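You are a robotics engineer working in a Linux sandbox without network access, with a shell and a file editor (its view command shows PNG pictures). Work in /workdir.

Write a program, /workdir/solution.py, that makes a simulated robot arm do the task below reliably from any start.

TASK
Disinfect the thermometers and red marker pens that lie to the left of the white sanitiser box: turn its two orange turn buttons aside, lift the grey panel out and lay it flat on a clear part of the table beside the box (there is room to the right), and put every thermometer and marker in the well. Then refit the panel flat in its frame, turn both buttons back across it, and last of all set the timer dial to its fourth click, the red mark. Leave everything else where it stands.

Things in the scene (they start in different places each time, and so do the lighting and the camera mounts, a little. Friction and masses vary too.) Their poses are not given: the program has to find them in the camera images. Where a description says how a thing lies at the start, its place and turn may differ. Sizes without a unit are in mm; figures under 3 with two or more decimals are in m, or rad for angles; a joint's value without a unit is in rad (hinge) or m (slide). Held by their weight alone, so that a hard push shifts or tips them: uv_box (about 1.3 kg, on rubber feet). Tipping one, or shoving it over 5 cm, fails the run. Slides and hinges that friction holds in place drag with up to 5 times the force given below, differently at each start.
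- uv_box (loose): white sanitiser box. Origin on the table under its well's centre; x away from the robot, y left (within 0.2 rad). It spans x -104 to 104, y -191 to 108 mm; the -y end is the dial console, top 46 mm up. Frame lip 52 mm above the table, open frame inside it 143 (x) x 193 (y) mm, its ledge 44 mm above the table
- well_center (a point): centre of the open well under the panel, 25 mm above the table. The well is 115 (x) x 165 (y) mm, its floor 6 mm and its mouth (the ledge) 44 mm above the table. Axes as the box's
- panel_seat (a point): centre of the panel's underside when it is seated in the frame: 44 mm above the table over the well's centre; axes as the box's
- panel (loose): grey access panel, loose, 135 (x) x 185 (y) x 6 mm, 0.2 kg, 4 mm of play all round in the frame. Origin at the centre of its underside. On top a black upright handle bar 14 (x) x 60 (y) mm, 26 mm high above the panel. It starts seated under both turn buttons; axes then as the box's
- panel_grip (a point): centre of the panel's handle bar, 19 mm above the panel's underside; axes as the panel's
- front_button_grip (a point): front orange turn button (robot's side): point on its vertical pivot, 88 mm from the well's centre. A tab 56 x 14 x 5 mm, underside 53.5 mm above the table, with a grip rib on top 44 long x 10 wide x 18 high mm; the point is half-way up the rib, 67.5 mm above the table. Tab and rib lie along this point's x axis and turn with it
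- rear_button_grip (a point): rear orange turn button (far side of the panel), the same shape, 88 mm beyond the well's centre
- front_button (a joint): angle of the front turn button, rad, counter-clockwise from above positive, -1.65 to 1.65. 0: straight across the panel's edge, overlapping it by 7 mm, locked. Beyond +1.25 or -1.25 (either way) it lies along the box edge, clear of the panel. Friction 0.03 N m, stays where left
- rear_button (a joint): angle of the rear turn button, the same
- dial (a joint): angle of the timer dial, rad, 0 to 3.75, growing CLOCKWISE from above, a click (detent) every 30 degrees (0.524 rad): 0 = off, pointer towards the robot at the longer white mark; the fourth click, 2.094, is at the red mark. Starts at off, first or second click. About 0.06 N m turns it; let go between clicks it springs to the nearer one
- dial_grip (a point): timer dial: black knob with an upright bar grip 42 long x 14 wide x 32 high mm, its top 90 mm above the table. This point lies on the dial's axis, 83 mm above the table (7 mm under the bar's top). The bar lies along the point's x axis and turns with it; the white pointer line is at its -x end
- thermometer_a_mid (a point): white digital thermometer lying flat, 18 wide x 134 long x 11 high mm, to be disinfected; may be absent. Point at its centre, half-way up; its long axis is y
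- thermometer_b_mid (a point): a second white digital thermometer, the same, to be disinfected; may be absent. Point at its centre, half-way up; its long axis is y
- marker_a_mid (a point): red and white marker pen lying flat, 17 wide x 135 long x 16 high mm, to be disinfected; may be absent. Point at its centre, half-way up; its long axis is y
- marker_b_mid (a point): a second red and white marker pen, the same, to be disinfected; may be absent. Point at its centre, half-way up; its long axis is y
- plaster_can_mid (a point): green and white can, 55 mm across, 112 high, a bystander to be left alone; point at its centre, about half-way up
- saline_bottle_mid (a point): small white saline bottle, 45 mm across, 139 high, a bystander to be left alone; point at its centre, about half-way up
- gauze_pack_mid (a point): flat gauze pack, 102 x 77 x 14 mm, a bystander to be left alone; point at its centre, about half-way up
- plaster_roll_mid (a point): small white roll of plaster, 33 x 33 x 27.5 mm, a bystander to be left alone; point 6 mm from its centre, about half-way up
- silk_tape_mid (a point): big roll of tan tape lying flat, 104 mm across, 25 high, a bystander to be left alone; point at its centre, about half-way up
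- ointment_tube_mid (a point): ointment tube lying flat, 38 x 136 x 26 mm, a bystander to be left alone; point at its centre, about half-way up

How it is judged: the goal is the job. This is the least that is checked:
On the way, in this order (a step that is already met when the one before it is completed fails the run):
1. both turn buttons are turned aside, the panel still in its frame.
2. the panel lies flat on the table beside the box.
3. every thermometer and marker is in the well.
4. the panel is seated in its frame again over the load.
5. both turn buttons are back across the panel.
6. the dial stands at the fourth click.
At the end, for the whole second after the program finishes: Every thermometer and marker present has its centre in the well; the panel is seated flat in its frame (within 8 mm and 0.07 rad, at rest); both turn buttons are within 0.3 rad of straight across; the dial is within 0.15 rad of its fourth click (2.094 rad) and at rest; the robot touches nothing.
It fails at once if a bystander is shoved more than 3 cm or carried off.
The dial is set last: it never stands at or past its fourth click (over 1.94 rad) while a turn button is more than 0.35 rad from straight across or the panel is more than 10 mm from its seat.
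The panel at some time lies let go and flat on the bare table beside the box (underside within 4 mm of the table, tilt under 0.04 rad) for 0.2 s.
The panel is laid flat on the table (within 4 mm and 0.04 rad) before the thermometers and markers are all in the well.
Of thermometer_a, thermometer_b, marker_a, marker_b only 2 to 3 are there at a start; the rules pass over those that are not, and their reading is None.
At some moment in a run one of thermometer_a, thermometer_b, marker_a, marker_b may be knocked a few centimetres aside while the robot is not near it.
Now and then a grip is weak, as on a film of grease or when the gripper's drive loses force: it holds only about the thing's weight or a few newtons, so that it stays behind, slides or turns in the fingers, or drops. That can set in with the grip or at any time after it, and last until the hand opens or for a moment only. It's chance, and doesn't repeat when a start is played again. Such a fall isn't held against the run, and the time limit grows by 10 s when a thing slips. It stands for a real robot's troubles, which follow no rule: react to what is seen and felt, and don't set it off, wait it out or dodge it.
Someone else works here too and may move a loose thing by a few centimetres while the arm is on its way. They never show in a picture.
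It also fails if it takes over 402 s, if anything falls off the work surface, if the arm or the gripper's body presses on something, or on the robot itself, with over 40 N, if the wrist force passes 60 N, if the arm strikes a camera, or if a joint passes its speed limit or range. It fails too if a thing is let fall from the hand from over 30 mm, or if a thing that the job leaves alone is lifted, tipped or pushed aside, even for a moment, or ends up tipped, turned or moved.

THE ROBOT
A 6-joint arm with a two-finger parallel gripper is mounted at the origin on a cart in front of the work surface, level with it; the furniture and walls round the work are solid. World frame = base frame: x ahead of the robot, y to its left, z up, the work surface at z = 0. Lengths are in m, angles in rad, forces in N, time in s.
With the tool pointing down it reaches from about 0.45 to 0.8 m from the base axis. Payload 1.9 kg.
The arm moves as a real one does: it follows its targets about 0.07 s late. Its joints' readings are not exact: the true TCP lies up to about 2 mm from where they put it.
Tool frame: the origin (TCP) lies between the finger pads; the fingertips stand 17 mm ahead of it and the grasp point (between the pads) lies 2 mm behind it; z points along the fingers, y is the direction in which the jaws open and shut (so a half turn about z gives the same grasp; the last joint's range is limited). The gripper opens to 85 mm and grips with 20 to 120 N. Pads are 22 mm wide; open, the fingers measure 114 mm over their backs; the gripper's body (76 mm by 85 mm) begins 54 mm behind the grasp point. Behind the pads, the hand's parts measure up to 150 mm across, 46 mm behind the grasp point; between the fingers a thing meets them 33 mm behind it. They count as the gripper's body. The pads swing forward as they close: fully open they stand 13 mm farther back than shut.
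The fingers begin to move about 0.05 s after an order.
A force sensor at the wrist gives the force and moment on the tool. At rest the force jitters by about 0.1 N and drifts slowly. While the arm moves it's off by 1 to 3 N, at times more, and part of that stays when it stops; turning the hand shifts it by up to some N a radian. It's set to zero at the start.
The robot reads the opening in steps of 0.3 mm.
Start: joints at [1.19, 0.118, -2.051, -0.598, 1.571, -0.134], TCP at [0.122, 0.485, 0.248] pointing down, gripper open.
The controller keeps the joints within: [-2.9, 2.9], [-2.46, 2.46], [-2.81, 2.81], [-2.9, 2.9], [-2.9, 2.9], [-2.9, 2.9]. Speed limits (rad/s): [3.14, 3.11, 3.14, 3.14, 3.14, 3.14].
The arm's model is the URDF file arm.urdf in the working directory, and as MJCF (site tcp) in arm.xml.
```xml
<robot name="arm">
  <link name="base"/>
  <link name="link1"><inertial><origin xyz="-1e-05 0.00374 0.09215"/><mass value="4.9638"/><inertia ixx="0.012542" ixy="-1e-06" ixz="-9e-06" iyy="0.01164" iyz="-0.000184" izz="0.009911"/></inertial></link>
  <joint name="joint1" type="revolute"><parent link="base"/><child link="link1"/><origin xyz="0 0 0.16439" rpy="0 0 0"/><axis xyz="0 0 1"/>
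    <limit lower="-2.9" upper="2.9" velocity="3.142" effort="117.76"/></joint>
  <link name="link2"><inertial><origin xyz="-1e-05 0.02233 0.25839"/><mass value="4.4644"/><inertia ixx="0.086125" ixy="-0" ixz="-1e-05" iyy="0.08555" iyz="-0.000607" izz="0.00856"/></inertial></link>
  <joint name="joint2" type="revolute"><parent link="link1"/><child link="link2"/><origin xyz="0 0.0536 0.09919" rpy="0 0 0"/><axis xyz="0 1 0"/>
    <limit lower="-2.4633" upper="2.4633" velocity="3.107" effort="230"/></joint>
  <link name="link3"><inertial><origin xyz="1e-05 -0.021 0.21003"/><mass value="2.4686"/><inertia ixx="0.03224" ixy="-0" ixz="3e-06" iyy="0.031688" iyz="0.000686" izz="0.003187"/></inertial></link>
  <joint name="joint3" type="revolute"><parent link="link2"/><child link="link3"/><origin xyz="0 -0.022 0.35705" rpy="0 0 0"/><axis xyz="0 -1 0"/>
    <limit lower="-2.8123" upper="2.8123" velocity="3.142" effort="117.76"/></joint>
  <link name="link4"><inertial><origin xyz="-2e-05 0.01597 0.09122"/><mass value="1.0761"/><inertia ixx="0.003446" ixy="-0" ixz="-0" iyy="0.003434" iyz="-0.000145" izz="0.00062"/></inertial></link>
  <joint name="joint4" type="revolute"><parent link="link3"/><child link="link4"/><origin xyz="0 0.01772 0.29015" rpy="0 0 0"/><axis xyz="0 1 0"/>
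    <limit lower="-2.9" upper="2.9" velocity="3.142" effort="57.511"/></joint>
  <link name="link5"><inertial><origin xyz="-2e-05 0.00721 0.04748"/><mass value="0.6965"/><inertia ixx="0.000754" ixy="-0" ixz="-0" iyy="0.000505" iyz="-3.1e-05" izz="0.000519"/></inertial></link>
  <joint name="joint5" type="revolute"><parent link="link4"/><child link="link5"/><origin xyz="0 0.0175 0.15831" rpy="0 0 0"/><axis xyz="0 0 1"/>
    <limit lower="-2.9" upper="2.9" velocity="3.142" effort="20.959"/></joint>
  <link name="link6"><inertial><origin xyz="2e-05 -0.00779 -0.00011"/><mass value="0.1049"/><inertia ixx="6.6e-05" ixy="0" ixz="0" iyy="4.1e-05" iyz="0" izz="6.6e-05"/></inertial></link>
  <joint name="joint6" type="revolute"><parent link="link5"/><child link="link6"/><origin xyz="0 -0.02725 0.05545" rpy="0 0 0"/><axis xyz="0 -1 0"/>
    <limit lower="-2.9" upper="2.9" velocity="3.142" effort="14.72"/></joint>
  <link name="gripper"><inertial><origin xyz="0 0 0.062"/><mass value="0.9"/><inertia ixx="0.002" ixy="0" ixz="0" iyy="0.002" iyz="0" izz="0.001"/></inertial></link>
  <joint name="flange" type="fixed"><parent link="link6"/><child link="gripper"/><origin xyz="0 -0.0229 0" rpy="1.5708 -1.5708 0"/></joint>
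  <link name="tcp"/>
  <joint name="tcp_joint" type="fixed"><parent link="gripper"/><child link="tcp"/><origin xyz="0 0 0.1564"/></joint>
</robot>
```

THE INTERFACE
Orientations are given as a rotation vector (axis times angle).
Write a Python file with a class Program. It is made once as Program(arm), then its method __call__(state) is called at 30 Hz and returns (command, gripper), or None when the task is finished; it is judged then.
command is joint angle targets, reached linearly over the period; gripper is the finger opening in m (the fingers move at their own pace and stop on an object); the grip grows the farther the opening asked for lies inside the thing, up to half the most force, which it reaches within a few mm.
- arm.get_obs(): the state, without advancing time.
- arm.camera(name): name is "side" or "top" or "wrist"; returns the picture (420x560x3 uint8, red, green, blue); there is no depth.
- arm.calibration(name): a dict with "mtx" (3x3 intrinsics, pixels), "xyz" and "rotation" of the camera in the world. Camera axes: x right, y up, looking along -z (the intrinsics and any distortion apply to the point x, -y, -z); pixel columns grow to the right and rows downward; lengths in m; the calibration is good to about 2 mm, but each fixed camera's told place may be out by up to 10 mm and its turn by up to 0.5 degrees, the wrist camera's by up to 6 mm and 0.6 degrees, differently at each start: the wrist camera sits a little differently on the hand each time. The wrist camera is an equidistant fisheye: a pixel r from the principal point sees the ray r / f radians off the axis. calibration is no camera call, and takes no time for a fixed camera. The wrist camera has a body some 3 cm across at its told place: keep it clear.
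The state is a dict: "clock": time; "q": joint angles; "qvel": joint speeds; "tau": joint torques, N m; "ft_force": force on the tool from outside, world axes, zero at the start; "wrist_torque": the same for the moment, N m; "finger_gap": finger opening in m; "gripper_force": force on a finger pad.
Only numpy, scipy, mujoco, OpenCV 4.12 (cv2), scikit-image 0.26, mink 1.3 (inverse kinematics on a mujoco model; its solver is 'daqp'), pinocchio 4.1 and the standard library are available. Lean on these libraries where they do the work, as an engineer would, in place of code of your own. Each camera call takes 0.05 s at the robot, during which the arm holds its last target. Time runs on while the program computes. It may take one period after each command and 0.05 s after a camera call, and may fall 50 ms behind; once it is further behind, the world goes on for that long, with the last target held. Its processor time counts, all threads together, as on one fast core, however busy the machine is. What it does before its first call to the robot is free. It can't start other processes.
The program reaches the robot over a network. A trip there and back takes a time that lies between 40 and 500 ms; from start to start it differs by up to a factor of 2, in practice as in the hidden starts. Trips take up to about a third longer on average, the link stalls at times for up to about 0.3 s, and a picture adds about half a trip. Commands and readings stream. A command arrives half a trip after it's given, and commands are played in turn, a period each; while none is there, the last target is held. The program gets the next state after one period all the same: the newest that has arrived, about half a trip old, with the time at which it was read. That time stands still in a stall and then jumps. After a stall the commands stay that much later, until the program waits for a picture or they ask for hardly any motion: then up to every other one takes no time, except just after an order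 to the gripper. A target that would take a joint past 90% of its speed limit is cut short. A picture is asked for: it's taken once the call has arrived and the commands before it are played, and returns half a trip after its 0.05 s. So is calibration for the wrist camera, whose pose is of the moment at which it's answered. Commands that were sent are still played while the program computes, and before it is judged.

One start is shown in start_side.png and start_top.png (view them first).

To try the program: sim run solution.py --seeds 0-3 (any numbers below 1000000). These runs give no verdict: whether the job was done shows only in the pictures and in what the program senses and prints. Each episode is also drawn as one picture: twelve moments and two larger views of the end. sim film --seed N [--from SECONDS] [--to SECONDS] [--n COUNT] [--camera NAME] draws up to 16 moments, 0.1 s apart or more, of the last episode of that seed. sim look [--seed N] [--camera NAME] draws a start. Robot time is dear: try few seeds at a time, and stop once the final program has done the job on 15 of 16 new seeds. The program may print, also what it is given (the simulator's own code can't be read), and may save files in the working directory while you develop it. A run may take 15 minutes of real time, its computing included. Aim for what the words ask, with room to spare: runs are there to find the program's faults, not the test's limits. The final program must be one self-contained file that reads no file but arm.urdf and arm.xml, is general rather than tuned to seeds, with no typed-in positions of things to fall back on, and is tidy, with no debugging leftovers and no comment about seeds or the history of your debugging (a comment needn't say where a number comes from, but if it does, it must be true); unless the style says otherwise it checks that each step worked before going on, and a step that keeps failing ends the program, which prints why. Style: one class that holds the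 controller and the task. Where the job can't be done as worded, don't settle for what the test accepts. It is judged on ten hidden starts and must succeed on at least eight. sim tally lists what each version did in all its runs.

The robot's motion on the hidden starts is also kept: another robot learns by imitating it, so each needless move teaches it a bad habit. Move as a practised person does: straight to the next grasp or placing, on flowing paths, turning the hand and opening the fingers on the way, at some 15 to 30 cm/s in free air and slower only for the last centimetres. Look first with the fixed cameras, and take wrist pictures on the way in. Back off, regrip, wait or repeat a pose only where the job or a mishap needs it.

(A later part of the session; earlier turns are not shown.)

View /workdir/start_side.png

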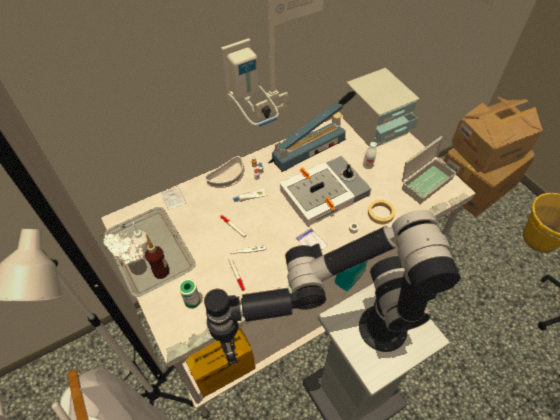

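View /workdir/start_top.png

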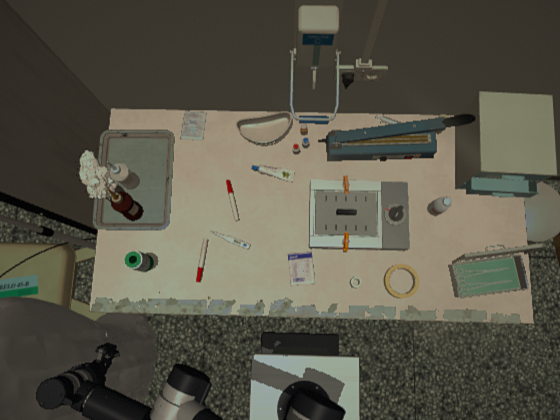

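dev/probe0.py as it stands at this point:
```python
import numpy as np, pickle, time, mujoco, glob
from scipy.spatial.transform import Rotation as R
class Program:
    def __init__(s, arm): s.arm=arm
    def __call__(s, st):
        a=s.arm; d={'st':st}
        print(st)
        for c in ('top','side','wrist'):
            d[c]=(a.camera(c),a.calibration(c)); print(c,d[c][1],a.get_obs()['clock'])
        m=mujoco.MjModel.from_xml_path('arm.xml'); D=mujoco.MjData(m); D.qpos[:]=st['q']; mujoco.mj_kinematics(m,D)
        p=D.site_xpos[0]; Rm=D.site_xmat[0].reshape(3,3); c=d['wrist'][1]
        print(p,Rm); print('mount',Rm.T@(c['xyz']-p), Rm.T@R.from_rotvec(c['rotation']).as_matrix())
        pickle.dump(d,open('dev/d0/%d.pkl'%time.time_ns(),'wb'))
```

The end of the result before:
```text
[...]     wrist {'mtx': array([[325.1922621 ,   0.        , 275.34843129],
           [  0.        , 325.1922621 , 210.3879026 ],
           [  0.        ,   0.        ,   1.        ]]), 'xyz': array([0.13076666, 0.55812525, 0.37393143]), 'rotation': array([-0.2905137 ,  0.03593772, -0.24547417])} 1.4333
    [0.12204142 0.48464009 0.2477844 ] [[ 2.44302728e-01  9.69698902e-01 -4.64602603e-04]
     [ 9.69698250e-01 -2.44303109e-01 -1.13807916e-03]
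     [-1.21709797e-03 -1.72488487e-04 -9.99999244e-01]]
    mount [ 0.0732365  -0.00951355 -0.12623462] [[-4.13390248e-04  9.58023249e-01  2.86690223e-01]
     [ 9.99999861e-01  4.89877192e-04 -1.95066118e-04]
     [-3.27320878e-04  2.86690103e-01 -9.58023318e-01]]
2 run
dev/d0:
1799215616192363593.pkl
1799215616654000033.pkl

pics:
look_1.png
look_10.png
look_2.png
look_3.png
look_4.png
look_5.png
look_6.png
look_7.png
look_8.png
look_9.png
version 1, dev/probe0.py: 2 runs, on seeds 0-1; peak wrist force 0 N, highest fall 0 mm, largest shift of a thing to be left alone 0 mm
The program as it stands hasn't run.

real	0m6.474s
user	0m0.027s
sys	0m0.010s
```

```bash
cd /workdir; sed -i 's/^        print(st)$//; s/; print(c,d\[c\].*$//; s/^        print(p,Rm).*$//' dev/probe0.py; for s in 2 3 4 5 6 7; do sim run dev/probe0.py --seeds $s | head -1; done; i=0; for f in $(ls dev/d0/*.pkl); do python3 -c "
import pickle;print(pickle.load(open('$f','rb'))['top'][1]['xyz'])"; mv $f dev/d0/s$i.pkl; i=$((i+1)); done
cat > dev/o.py <<'E'
import numpy as np,cv2,pickle
from scipy.spatial.transform import Rotation as R
def ortho(im,c,z=0,res=.001):
    X,Y=np.meshgrid(np.arange(1.0,0.3,-res),np.arange(.7,-.7,-res),indexing='ij')
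    P=(np.stack([X,Y,X*0+z],-1)-c['xyz'])@R.from_rotvec(c['rotation']).as_matrix()*[1,-1,-1]
    K=c['mtx'];u=P[...,0]/P[...,2]*K[0,0]+K[0,2];v=P[...,1]/P[...,2]*K[0,0]+K[1,2]
    o=cv2.remap(im,u.astype('f'),v.astype('f'),cv2.INTER_CUBIC)[...,::-1].copy()
    for a in range(0,1400,100):
        for b in range(0,700,100): cv2.circle(o,(a,b),2,(255,0,255),-1)
    for r in (450,800): cv2.circle(o,(700,1000),r,(0,255,0))
    return o
if __name__=='__main__':
  d=pickle.load(open('dev/d0/s2.pkl','rb'))
  cv2.imwrite('dev/m.png',np.vstack([ortho(*d['top']),ortho(*d['side'])]))
E
python3 dev/o.py
```

View /workdir/dev/m.png

```text
seed 2: ran (2.48 s)
seed 3: ran (2.55 s)
seed 4: ran (3.07 s)
seed 5: ran (3.21 s)
seed 6: ran (3.23 s)
seed 7: ran (3.0 s)
[0.29276607 0.08414003 1.36463962]
[0.28759519 0.07495937 1.35697988]
[0.27737368 0.06552188 1.39031785]
[0.29215855 0.06534478 1.38439092]
[0.29060555 0.07258535 1.35182936]
[0.26628133 0.07204513 1.38301282]
[0.27229264 0.05431998 1.38677223]
[0.28790953 0.081771   1.35473672]
```

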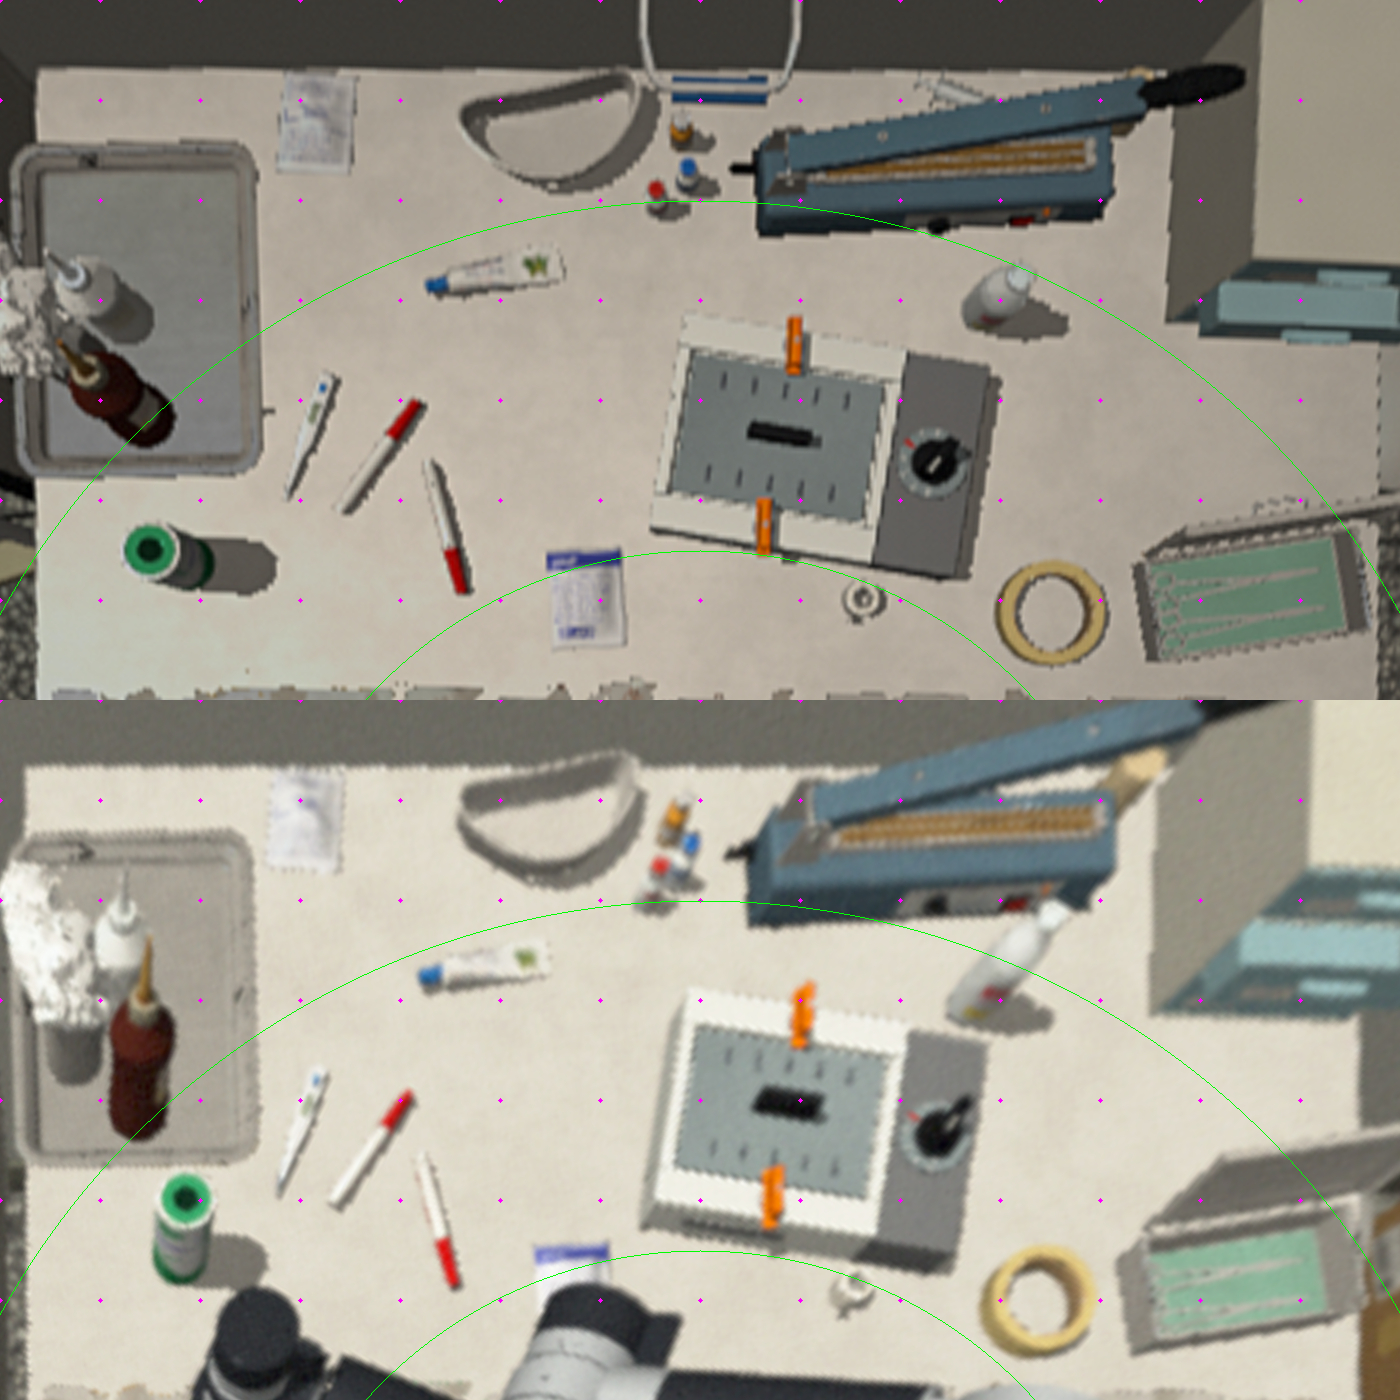

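```bash
cd /workdir; mkdir -p dev/d1; cat > dev/probe1.py <<'E'
import numpy as np, pickle, time, mujoco, mink, cv2
from scipy.spatial.transform import Rotation as R
class Program:
    def __init__(s, arm):
        s.arm=arm; s.m=mujoco.MjModel.from_xml_path('arm.xml'); s.c=mink.Configuration(s.m)
        s.t=mink.FrameTask('tcp','site',1.,.3); s.g=s.run(); s.log=[]; s.pics=[]
    def __call__(s, st):
        s.st=st; r=next(s.g,None); s.log.append((st,r)); return r
    def ik(s,p):
        Rm=R.from_euler('z',p[3]).as_matrix()@np.diag([1.,-1,-1])
        s.t.set_target(mink.SE3.from_rotation_and_translation(mink.SO3.from_matrix(Rm),p[:3]))
        for _ in range(2): s.c.integrate_inplace(mink.solve_ik(s.c,[s.t],1.,'daqp',1e-8),1.)
        return s.c.q.copy()
    def go(s,p,g):
        p=np.array(p,float); T=max(.7,np.linalg.norm((p-s.p)*[1,1,1,.15])/.2); n=int(T*30)
        t0=time.process_time()
        for i in range(1,n+1):
            u=i/n; yield s.ik(s.p+(p-s.p)*(10*u**3-15*u**4+6*u**5)),g
        s.p=p; dt=(time.process_time()-t0)/n
        im=s.arm.camera('wrist'); o=s.arm.get_obs(); c=s.arm.calibration('wrist'); o2=s.arm.get_obs()
        print(round(dt,4),o['clock'],np.round(o['q']-s.c.q,4),np.round(o2['q']-s.c.q,4),o['finger_gap'],o['ft_force'].round(1))
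        s.pics.append((im,c,o,o2))
    def run(s):
        s.c.update(s.st['q']); s.p=np.array([.122,.4846,.2478,1.324])
        im=s.arm.camera('top');c=s.arm.calibration('top')
        h=cv2.cvtColor(im,cv2.COLOR_RGB2HSV); m=cv2.inRange(h,(8,190,110),(20,255,255))
        n,l,st,ce=cv2.connectedComponentsWithStats(m); P=[]
        for i in np.argsort(-st[:,4])[1:]:
            d=R.from_rotvec(c['rotation']).apply(np.linalg.solve(c['mtx'],[*ce[i],1])*[1,-1,-1]); p=c['xyz']+d*(.07-c['xyz'][2])/d[2]
            if .35<p[0]<.76 and abs(p[1])<.3: P.append(p)
        f,r=sorted(P[:2],key=lambda p:p[0]); b=(f+r)/2; print(f,r)
        yield from s.go([.45,.25,.22,.9],.085)
        yield from s.go([f[0],f[1],.17,0],.085)
        yield from s.go([f[0],f[1],.125,0],.035)
        yield from s.go([r[0],r[1],.125,0],.035)
        yield from s.go([b[0],b[1],.14,1.57],.0)
        yield from s.go([b[0],b[1]-.13,.16,.7],.085)
        yield from s.go([b[0],b[1],.16,-1.57],.085)
        yield from s.go([.53,.29,.13,0],.045)
        pickle.dump((s.pics,s.log,b),open('dev/d1/last.pkl','wb'))
E
for s in 6 4 2; do sim run dev/probe1.py --seeds $s; mv dev/d1/last.pkl dev/d1/s$s.pkl; done
python3 -c "
import cv2,numpy as np,pickle
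for s,f in((6,'m'),(4,'m2')):
  ims=[p[0][...,::-1] for p in pickle.load(open(f'dev/d1/s{s}.pkl','rb'))[0]]; ims.append(pickle.load(open(f'dev/d1/s2.pkl','rb'))[0][1 if s==6 else 7][0][...,::-1])
  cv2.imwrite(f'dev/{f}.png',np.vstack([np.hstack(ims[i:i+3]) for i in (0,3,6)]))"
```

View /workdir/dev/m.png

View /workdir/dev/m2.png

```text
seed 6: ran (19.03 s)
  peaks (forces smoothed over 0.04 s; joint_speed as a share of its limit): {'wrist_N': 2.02, 'joint_speed': 0.84}
  printed:
    [0.50375047 0.05133441 0.07      ] [0.52947771 0.05283193 0.07      ]
    0.0018 3.075 [ 0.0003 -0.0009 -0.0007 -0.001   0.      0.    ] [ 0.0003 -0.0001 -0.0002 -0.001   0.      0.    ] 0.084956 [0.2 0.  0.1]
    0.0018 5.0667 [-0.0012  0.0001 -0.0012  0.0006  0.     -0.0004] [-0.0012  0.0001 -0.0012  0.0002  0.     -0.0001] 0.084956 [ 0.2 -0.7  0.1]
    0.0019 6.625 [ 0.0001  0.0005  0.0011 -0.0001  0.     -0.    ] [ 0.0001  0.0005  0.0003 -0.0001  0.     -0.    ] 0.035108 [ 0.2 -0.8 -0. ]
    0.0019 8.1 [ 0.      0.0006  0.0004 -0.0002  0.      0.    ] [ 0.      0.0006  0.0004 -0.0001  0.      0.    ] 0.035108 [ 0.2 -0.7  0.2]
    0.0019 10.0583 [0.0022 0.0019 0.002  0.     0.     0.0013] [0.0022 0.0003 0.0004 0.     0.     0.0003] 0.0 [-0.3  0.1  0. ]
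    0.002 11.8 [-0.0013 -0.0002 -0.0029 -0.0001  0.     -0.0011] [-0.0014 -0.0002 -0.0006 -0.0001  0.     -0.0003] 0.084956 [ 0.5 -0.1  0.2]
    0.0019 14.5167 [-0.0002 -0.0014 -0.      0.0029  0.     -0.    ] [-0.0002 -0.0001 -0.      0.0005  0.     -0.    ] 0.084956 [-0.5 -1.1  0.3]
    0.0019 17.3417 [ 0.0004  0.0002 -0.0001 -0.0008  0.      0.0003] [ 0.0004  0.0002 -0.0001 -0.0002  0.      0.0001] 0.045024 [ 0.2 -0.6  0. ]
seed 6 drawn, picture: /workdir/pics/film_9_6.png
1 run
seed 4: ran (17.99 s)
  peaks (forces smoothed over 0.04 s; joint_speed as a share of its limit): {'wrist_N': 2.02, 'joint_speed': 0.83}
  printed:
    [0.41480886 0.16030814 0.07      ] [0.58709066 0.13159943 0.07      ]
    0.0019 2.9083 [ 0.0002 -0.0009 -0.0007 -0.0006  0.      0.    ] [ 0.0002 -0.0001 -0.0002 -0.0006  0.      0.    ] 0.084956 [-0.2  0.5  0.1]
    0.0018 4.6583 [ 0.0005  0.0012  0.0019  0.0007  0.     -0.0009] [ 0.0005  0.0002  0.0005  0.0002  0.     -0.0003] 0.084956 [ 0.5  0.8 -0.1]
    0.0017 6.15 [-0.0002 -0.0007 -0.0005 -0.      0.      0.0002] [-0.0002 -0.0007 -0.0005 -0.      0.      0.0002] 0.035108 [ 0.2  0.8 -0.1]
    0.0017 7.7833 [-0.0004  0.0017 -0.0003 -0.0021  0.      0.0008] [-0.0004  0.0017 -0.0003 -0.0005  0.      0.0002] 0.035108 [ 0.1  0.6 -0. ]
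    0.0019 9.825 [-0.0023 -0.0008  0.0018  0.0026  0.      0.0001] [-0.0002 -0.0008  0.0004  0.0007  0.      0.0001] 0.0 [ 0.3 -0.4 -0. ]
    0.0017 11.4833 [ 0.0033  0.0015 -0.0007 -0.0025  0.     -0.001 ] [ 0.0009  0.0003 -0.0007 -0.0007  0.     -0.0003] 0.084956 [ 0.1  0.6 -0.2]
    0.0018 14.0917 [-0.0027 -0.0021 -0.0011 -0.      0.     -0.    ] [-0.0003 -0.0003 -0.0002 -0.      0.     -0.    ] 0.084956 [ 1.2  0.9 -0. ]
    0.0017 16.225 [ 0.0005  0.0006  0.0002 -0.0001  0.      0.0007] [ 0.0005  0.0006  0.0002 -0.0001  0.      0.0002] 0.045024 [-0.1  0.7  0.1]
seed 4 drawn, picture: /workdir/pics/film_10_4.png
1 run
seed 2: ran (17.61 s)
  peaks (forces smoothed over 0.04 s; joint_speed as a share of its limit): {'wrist_N': 2.01, 'joint_speed': 0.82}; upsets: ['thermometer_b was moved 19 mm at 15.2 s']
  printed:
    [ 0.4640867  -0.05712932  0.07      ] [ 0.63288053 -0.08584747  0.07      ]
    0.0018 2.6167 [ 0.0002 -0.001  -0.0009 -0.0007  0.      0.0001] [ 0.0002 -0.0005 -0.0003 -0.0007  0.      0.    ] 0.084956 [-0.1 -0.1 -0.2]
    0.0018 4.95 [-0.0002 -0.0007 -0.0006  0.0001  0.     -0.0001] [-0.0002 -0.0002 -0.0002  0.      0.     -0.    ] 0.084956 [-0.3 -0.1 -0. ]
    0.002 6.2167 [-0.0002  0.0023  0.0019 -0.0001  0.     -0.    ] [-0.0002  0.0023  0.0008 -0.0001  0.     -0.    ] 0.035108 [-0.1 -0.3  0.1]
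    0.0017 7.55 [-0.0033 -0.0015 -0.0014 -0.0035  0.      0.    ] [-0.0008 -0.0015 -0.0014 -0.0013  0.      0.    ] 0.035108 [-0.3 -0.3  0.1]
    0.0019 9.375 [0.0038 0.0029 0.0023 0.0028 0.     0.0012] [0.0009 0.0009 0.0008 0.0011 0.     0.0005] 0.0 [ 0.2 -0.   0.1]
    0.0018 10.8583 [-0.0016 -0.0032 -0.0033 -0.0028  0.     -0.0013] [-0.0016 -0.0012 -0.0014 -0.0013  0.     -0.0006] 0.084956 [-0.3 -0.2  0.2]
    0.0018 13.225 [-0.0007  0.0018  0.0018  0.002   0.     -0.    ] [-0.0003  0.0005  0.0006  0.0008  0.     -0.    ] 0.084956 [-0.5  0.  -0. ]
    0.0019 15.9417 [ 0.0001 -0.0009 -0.001  -0.0008  0.      0.0001] [ 0.0001 -0.0002 -0.0003 -0.0003  0.      0.    ] 0.045024 [-0.3 -0.1  0.1]
seed 2 drawn, picture: /workdir/pics/film_11_2.png
1 run
```

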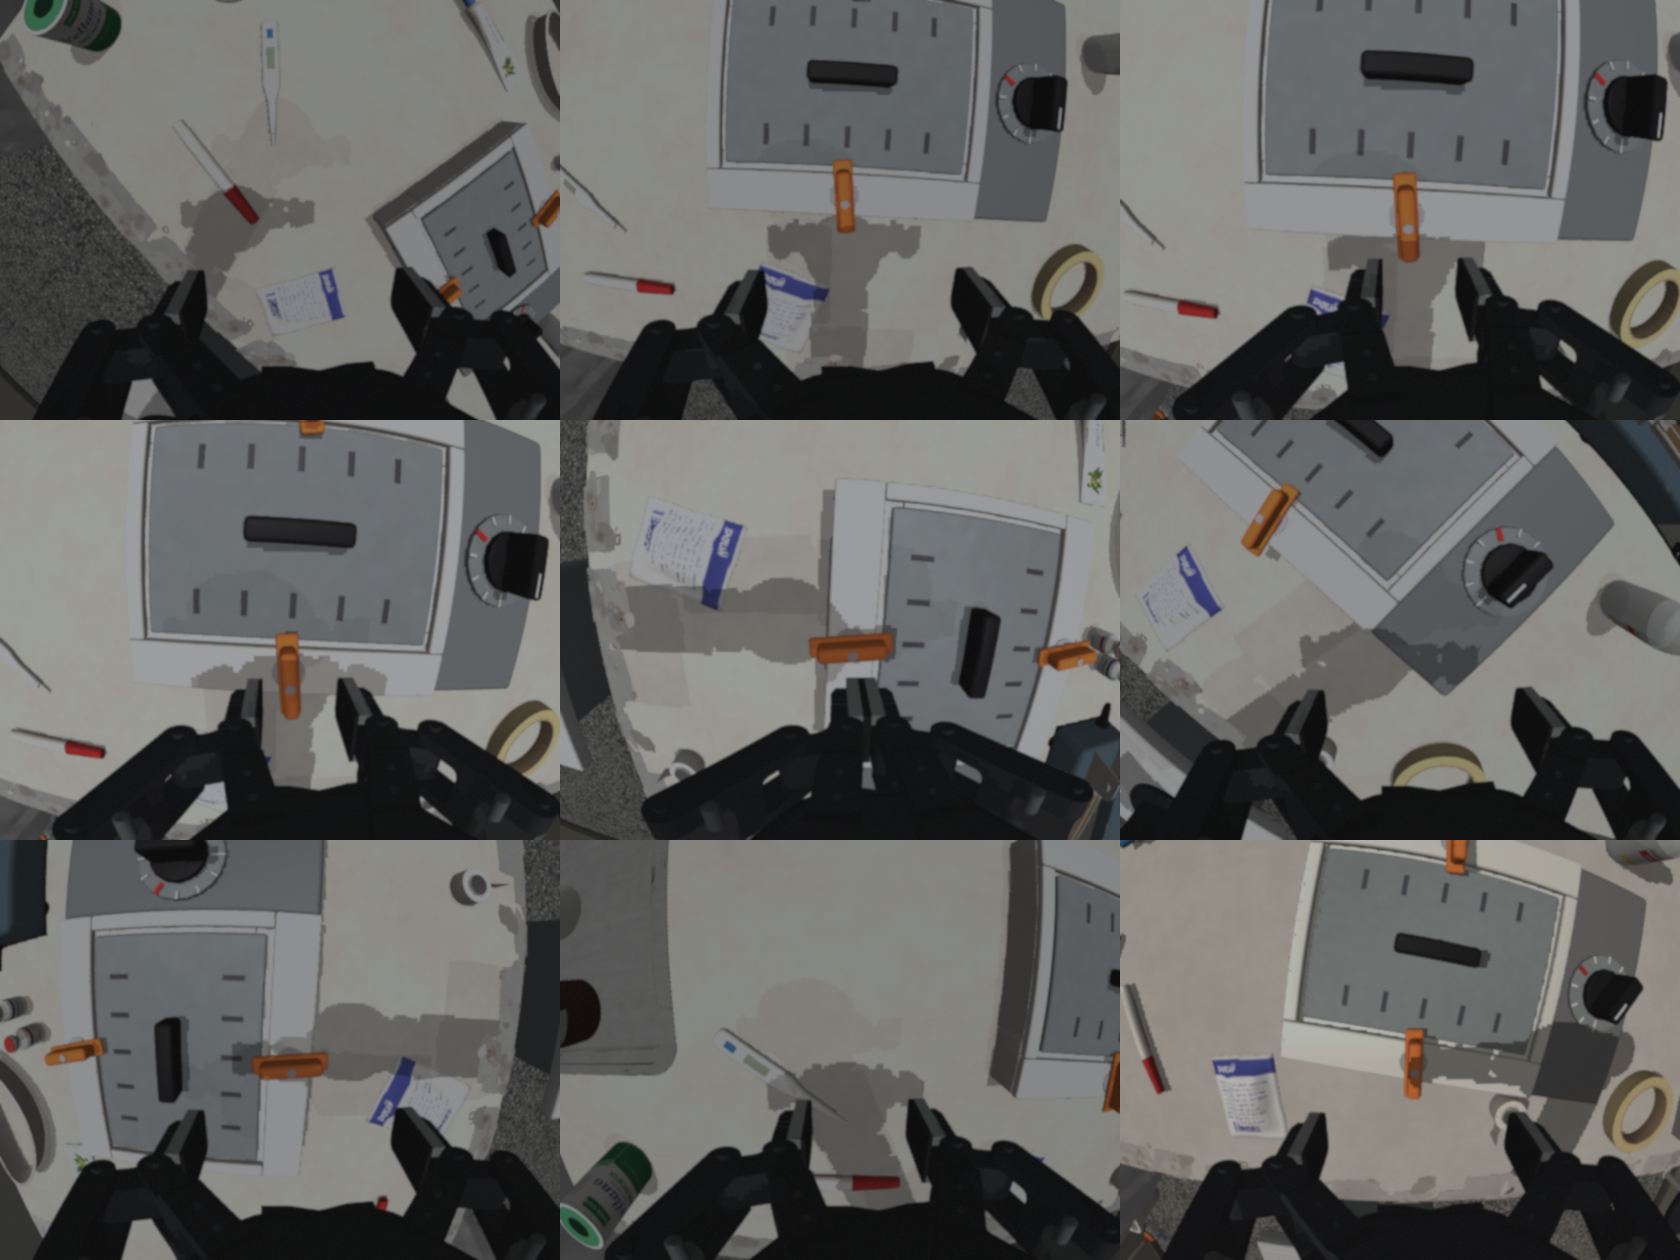

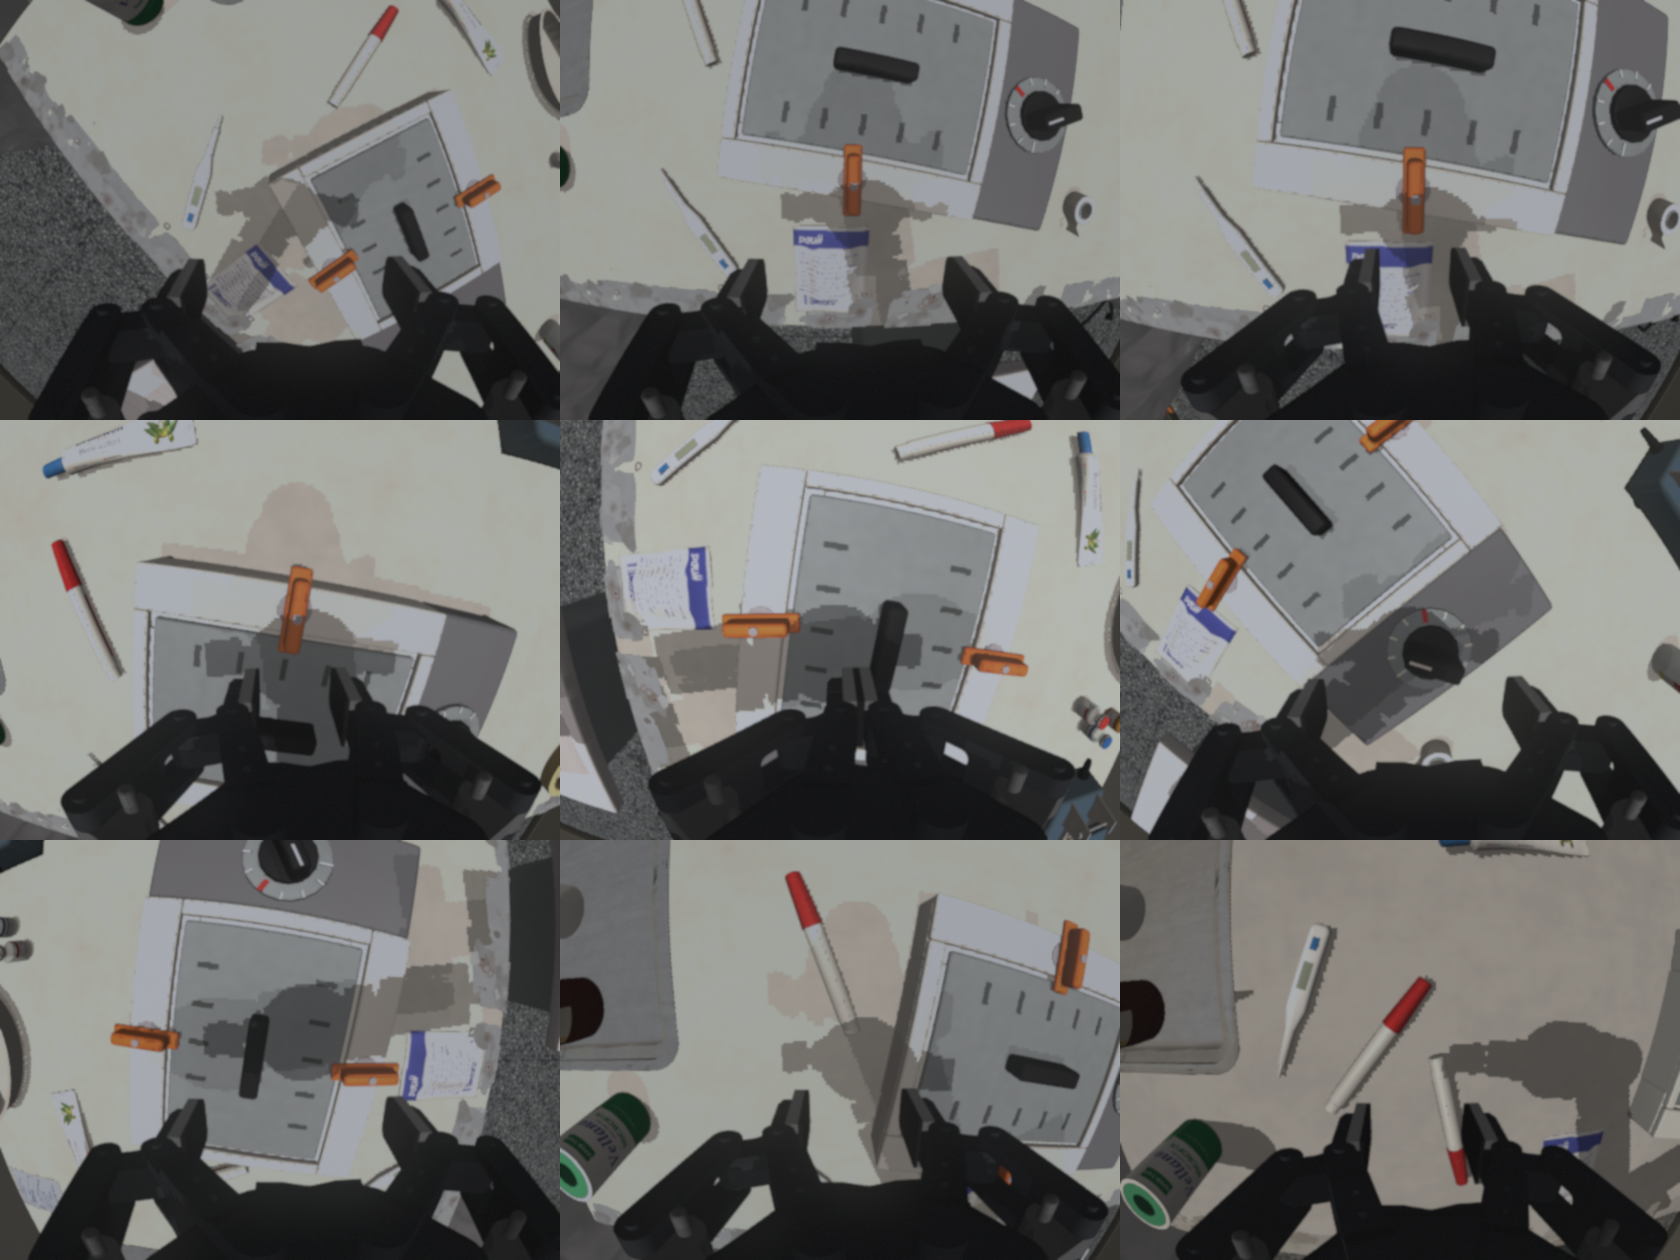

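```bash
cd /workdir; python3 -c "import matplotlib; print('mpl')"; cat > dev/a.py <<'E'
import pickle,numpy as np
np.set_printoptions(precision=4,suppress=True,linewidth=200)
pics,log,b=pickle.load(open('dev/d1/s2.pkl','rb'))
for st,r in log:
    if 9.3<st['clock']<11.4: print(round(st['clock'],3), r[0][[0,1,2,5]], st['q'][[0,1,2,5]], st['qvel'][[0,1,2,5]],round(st['finger_gap'],4),round(st['gripper_force'],1))
for k in (2,3): print(pics[5][k]['clock'],pics[5][k]['q'][[0,1,2,5]],pics[5][k]['qvel'][[0,1,2,5]])
E
python3 dev/a.py
```

```text
9.617 [-0.2515  0.4772 -2.0325 -1.8184] [-0.25    0.478  -2.0321 -1.8203] [-0.0053 -0.0071 -0.0037 -0.0011] 0.0 0.0
9.617 [-0.2534  0.477  -2.0319 -1.8133] [-0.25    0.478  -2.0321 -1.8203] [-0.0053 -0.0071 -0.0037 -0.0011] 0.0 0.0
9.617 [-0.2566  0.4768 -2.0307 -1.8042] [-0.25    0.478  -2.0321 -1.8203] [-0.0053 -0.0071 -0.0037 -0.0011] 0.0 0.0
9.617 [-0.2615  0.4764 -2.0289 -1.7905] [-0.25    0.478  -2.0321 -1.8203] [-0.0053 -0.0071 -0.0037 -0.0011] 0.0 0.0
9.725 [-0.2682  0.476  -2.0264 -1.7717] [-0.2505  0.4776 -2.0324 -1.8205] [-0.0034 -0.0032 -0.0018 -0.0005] 0.0 0.0
9.767 [-0.2766  0.4755 -2.0231 -1.7478] [-0.2506  0.4775 -2.0325 -1.8205] [ 0.0002 -0.0002 -0.0014  0.0006] 0.0 0.0
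9.8 [-0.2867  0.475  -2.0189 -1.7191] [-0.2507  0.4775 -2.0325 -1.8205] [-0.0025 -0.0024 -0.0015  0.0016] 0.0 0.0
9.858 [-0.2984  0.4747 -2.0137 -1.6858] [-0.2507  0.4774 -2.0326 -1.8206] [-0.0024 -0.0004 -0.0037 -0.0011] 0.0 0.0
9.892 [-0.3113  0.4744 -2.0076 -1.6485] [-0.2508  0.4774 -2.0326 -1.8205] [-0.0031 -0.0034  0.0001  0.0007] 0.0024 0.0
9.925 [-0.3252  0.4745 -2.0005 -1.6079] [-0.2512  0.4773 -2.0326 -1.8206] [-0.0199 -0.0053 -0.0003 -0.0026] 0.0072 0.0
9.958 [-0.3399  0.4748 -1.9925 -1.5647] [-0.2522  0.4772 -2.0326 -1.8192] [-0.0473 -0.0028  0.0002  0.1105] 0.0121 0.0
9.975 [-0.3549  0.4754 -1.9838 -1.52  ] [-0.2531  0.4771 -2.0326 -1.8165] [-0.0631 -0.0064  0.      0.2118] 0.0145 0.0
10.008 [-0.3699  0.4764 -1.9744 -1.4747] [-0.256   0.4769 -2.0326 -1.8063] [-0.1079 -0.011  -0.0009  0.3923] 0.0196 0.0
10.042 [-0.3846  0.4777 -1.9646 -1.4297] [-0.2604  0.4766 -2.0326 -1.7914] [-0.1572 -0.0142  0.01    0.4949] 0.0247 0.0
10.067 [-0.3987  0.4792 -1.9547 -1.3861] [-0.2649  0.4763 -2.0321 -1.778 ] [-0.1984 -0.0142  0.0343  0.5725] 0.0284 0.0
10.1 [-0.4119  0.4809 -1.9448 -1.3447] [-0.2724  0.4758 -2.0301 -1.7564] [-0.2507 -0.0118  0.0825  0.7235] 0.0332 0.0
10.158 [-0.4239  0.4828 -1.9354 -1.3065] [-0.2897  0.475  -2.0233 -1.7061] [-0.3396 -0.0111  0.1499  0.9903] 0.0421 0.0
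10.192 [-0.4346  0.4846 -1.9266 -1.2722] [-0.3017  0.4747 -2.0178 -1.6711] [-0.3829 -0.0099  0.1835  1.1037] 0.0469 0.0
10.225 [-0.4437  0.4863 -1.9188 -1.2425] [-0.315   0.4745 -2.0112 -1.6326] [-0.4171 -0.0041  0.2119  1.1995] 0.052 0.0
10.258 [-0.4513  0.4879 -1.9121 -1.2178] [-0.3293  0.4745 -2.0037 -1.5912] [-0.4422  0.0025  0.2352  1.276 ] 0.0568 0.0
10.292 [-0.4572  0.4892 -1.9068 -1.1982] [-0.3442  0.4745 -1.9954 -1.5477] [-0.4547  0.001   0.2593  1.3247] 0.0616 0.0
10.325 [-0.4615  0.4901 -1.9028 -1.1839] [-0.3595  0.4745 -1.9864 -1.5029] [-0.4569 -0.      0.2797  1.3484] 0.0665 0.0
10.358 [-0.4643  0.4908 -1.9001 -1.1744] [-0.3747  0.4745 -1.9768 -1.458 ] [-0.4503 -0.0011  0.2932  1.3379] 0.071 0.0
10.392 [-0.4659  0.4912 -1.8986 -1.1691] [-0.3895  0.4745 -1.9669 -1.4138] [-0.4347  0.009   0.3018  1.2989] 0.0756 0.0
10.425 [-0.4666  0.4913 -1.898  -1.167 ] [-0.4035  0.475  -1.9568 -1.3714] [-0.4086  0.0242  0.3026  1.2353] 0.0801 0.0
10.45 [-0.4667  0.4913 -1.8979 -1.1667] [-0.4135  0.4757 -1.9493 -1.3412] [-0.3825  0.0349  0.2929  1.1692] 0.0833 0.0
10.483 [-0.4666  0.4913 -1.8979 -1.1665] [-0.4257  0.477  -1.9397 -1.3039] [-0.347   0.0459  0.2747  1.0615] 0.085 0.0
11.067 [-0.4666  0.4913 -1.898  -1.1655] [-0.4682  0.4904 -1.8991 -1.1671] [-0.0001  0.0071  0.0111  0.0009] 0.085 0.0
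11.092 [-0.4663  0.4912 -1.8982 -1.1628] [-0.4682  0.4905 -1.899  -1.1671] [0.0022 0.0032 0.0092 0.003 ] 0.085 0.0
11.125 [-0.4659  0.491  -1.8985 -1.1577] [-0.4682  0.4907 -1.8988 -1.167 ] [-0.0016  0.0042  0.0037 -0.0003] 0.085 0.0
11.158 [-0.4653  0.4907 -1.8991 -1.1497] [-0.4682  0.4908 -1.8986 -1.167 ] [0.0006 0.0008 0.0049 0.0022] 0.085 0.0
11.192 [-0.4643  0.4903 -1.8999 -1.1382] [-0.4682  0.4909 -1.8985 -1.1669] [0.0015 0.0021 0.0061 0.0002] 0.085 0.0
11.225 [-0.4631  0.4897 -1.9009 -1.1228] [-0.4682  0.491  -1.8984 -1.1669] [-0.0009  0.0013  0.0016  0.0005] 0.085 0.0
11.242 [-0.4615  0.489  -1.9022 -1.1031] [-0.4683  0.491  -1.8984 -1.1669] [-0.0003  0.0008  0.0044  0.0008] 0.085 0.0
11.275 [-0.4595  0.4881 -1.9039 -1.079 ] [-0.4682  0.4911 -1.8983 -1.1668] [ 0.0005 -0.0004  0.0008  0.0034] 0.085 0.0
11.308 [-0.4572  0.4871 -1.9058 -1.0501] [-0.4682  0.4911 -1.8983 -1.1666] [0.0017 0.0021 0.0001 0.0117] 0.085 0.0
11.358 [-0.4544  0.4859 -1.908  -1.0164] [-0.4682  0.4911 -1.8983 -1.1648] [-0.0002 -0.0031  0.0002  0.0736] 0.085 0.0
11.392 [-0.4513  0.4845 -1.9105 -0.9778] [-0.4682  0.4911 -1.8983 -1.1614] [ 0.0056 -0.0003 -0.0014  0.1383] 0.085 0.0
10.8583 [-0.4683  0.4881 -1.9012 -1.1679] [0.0018 0.0173 0.0081 0.0123]
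11.0333 [-0.4682  0.4902 -1.8994 -1.1672] [-0.0018  0.0065  0.0059  0.0029]
Traceback (most recent call last):
  File "<string>", line 1, in <module>
    import matplotlib; print('mpl')
    ^^^^^^^^^^^^^^^^^
ModuleNotFoundError: No module named 'matplotlib'
```

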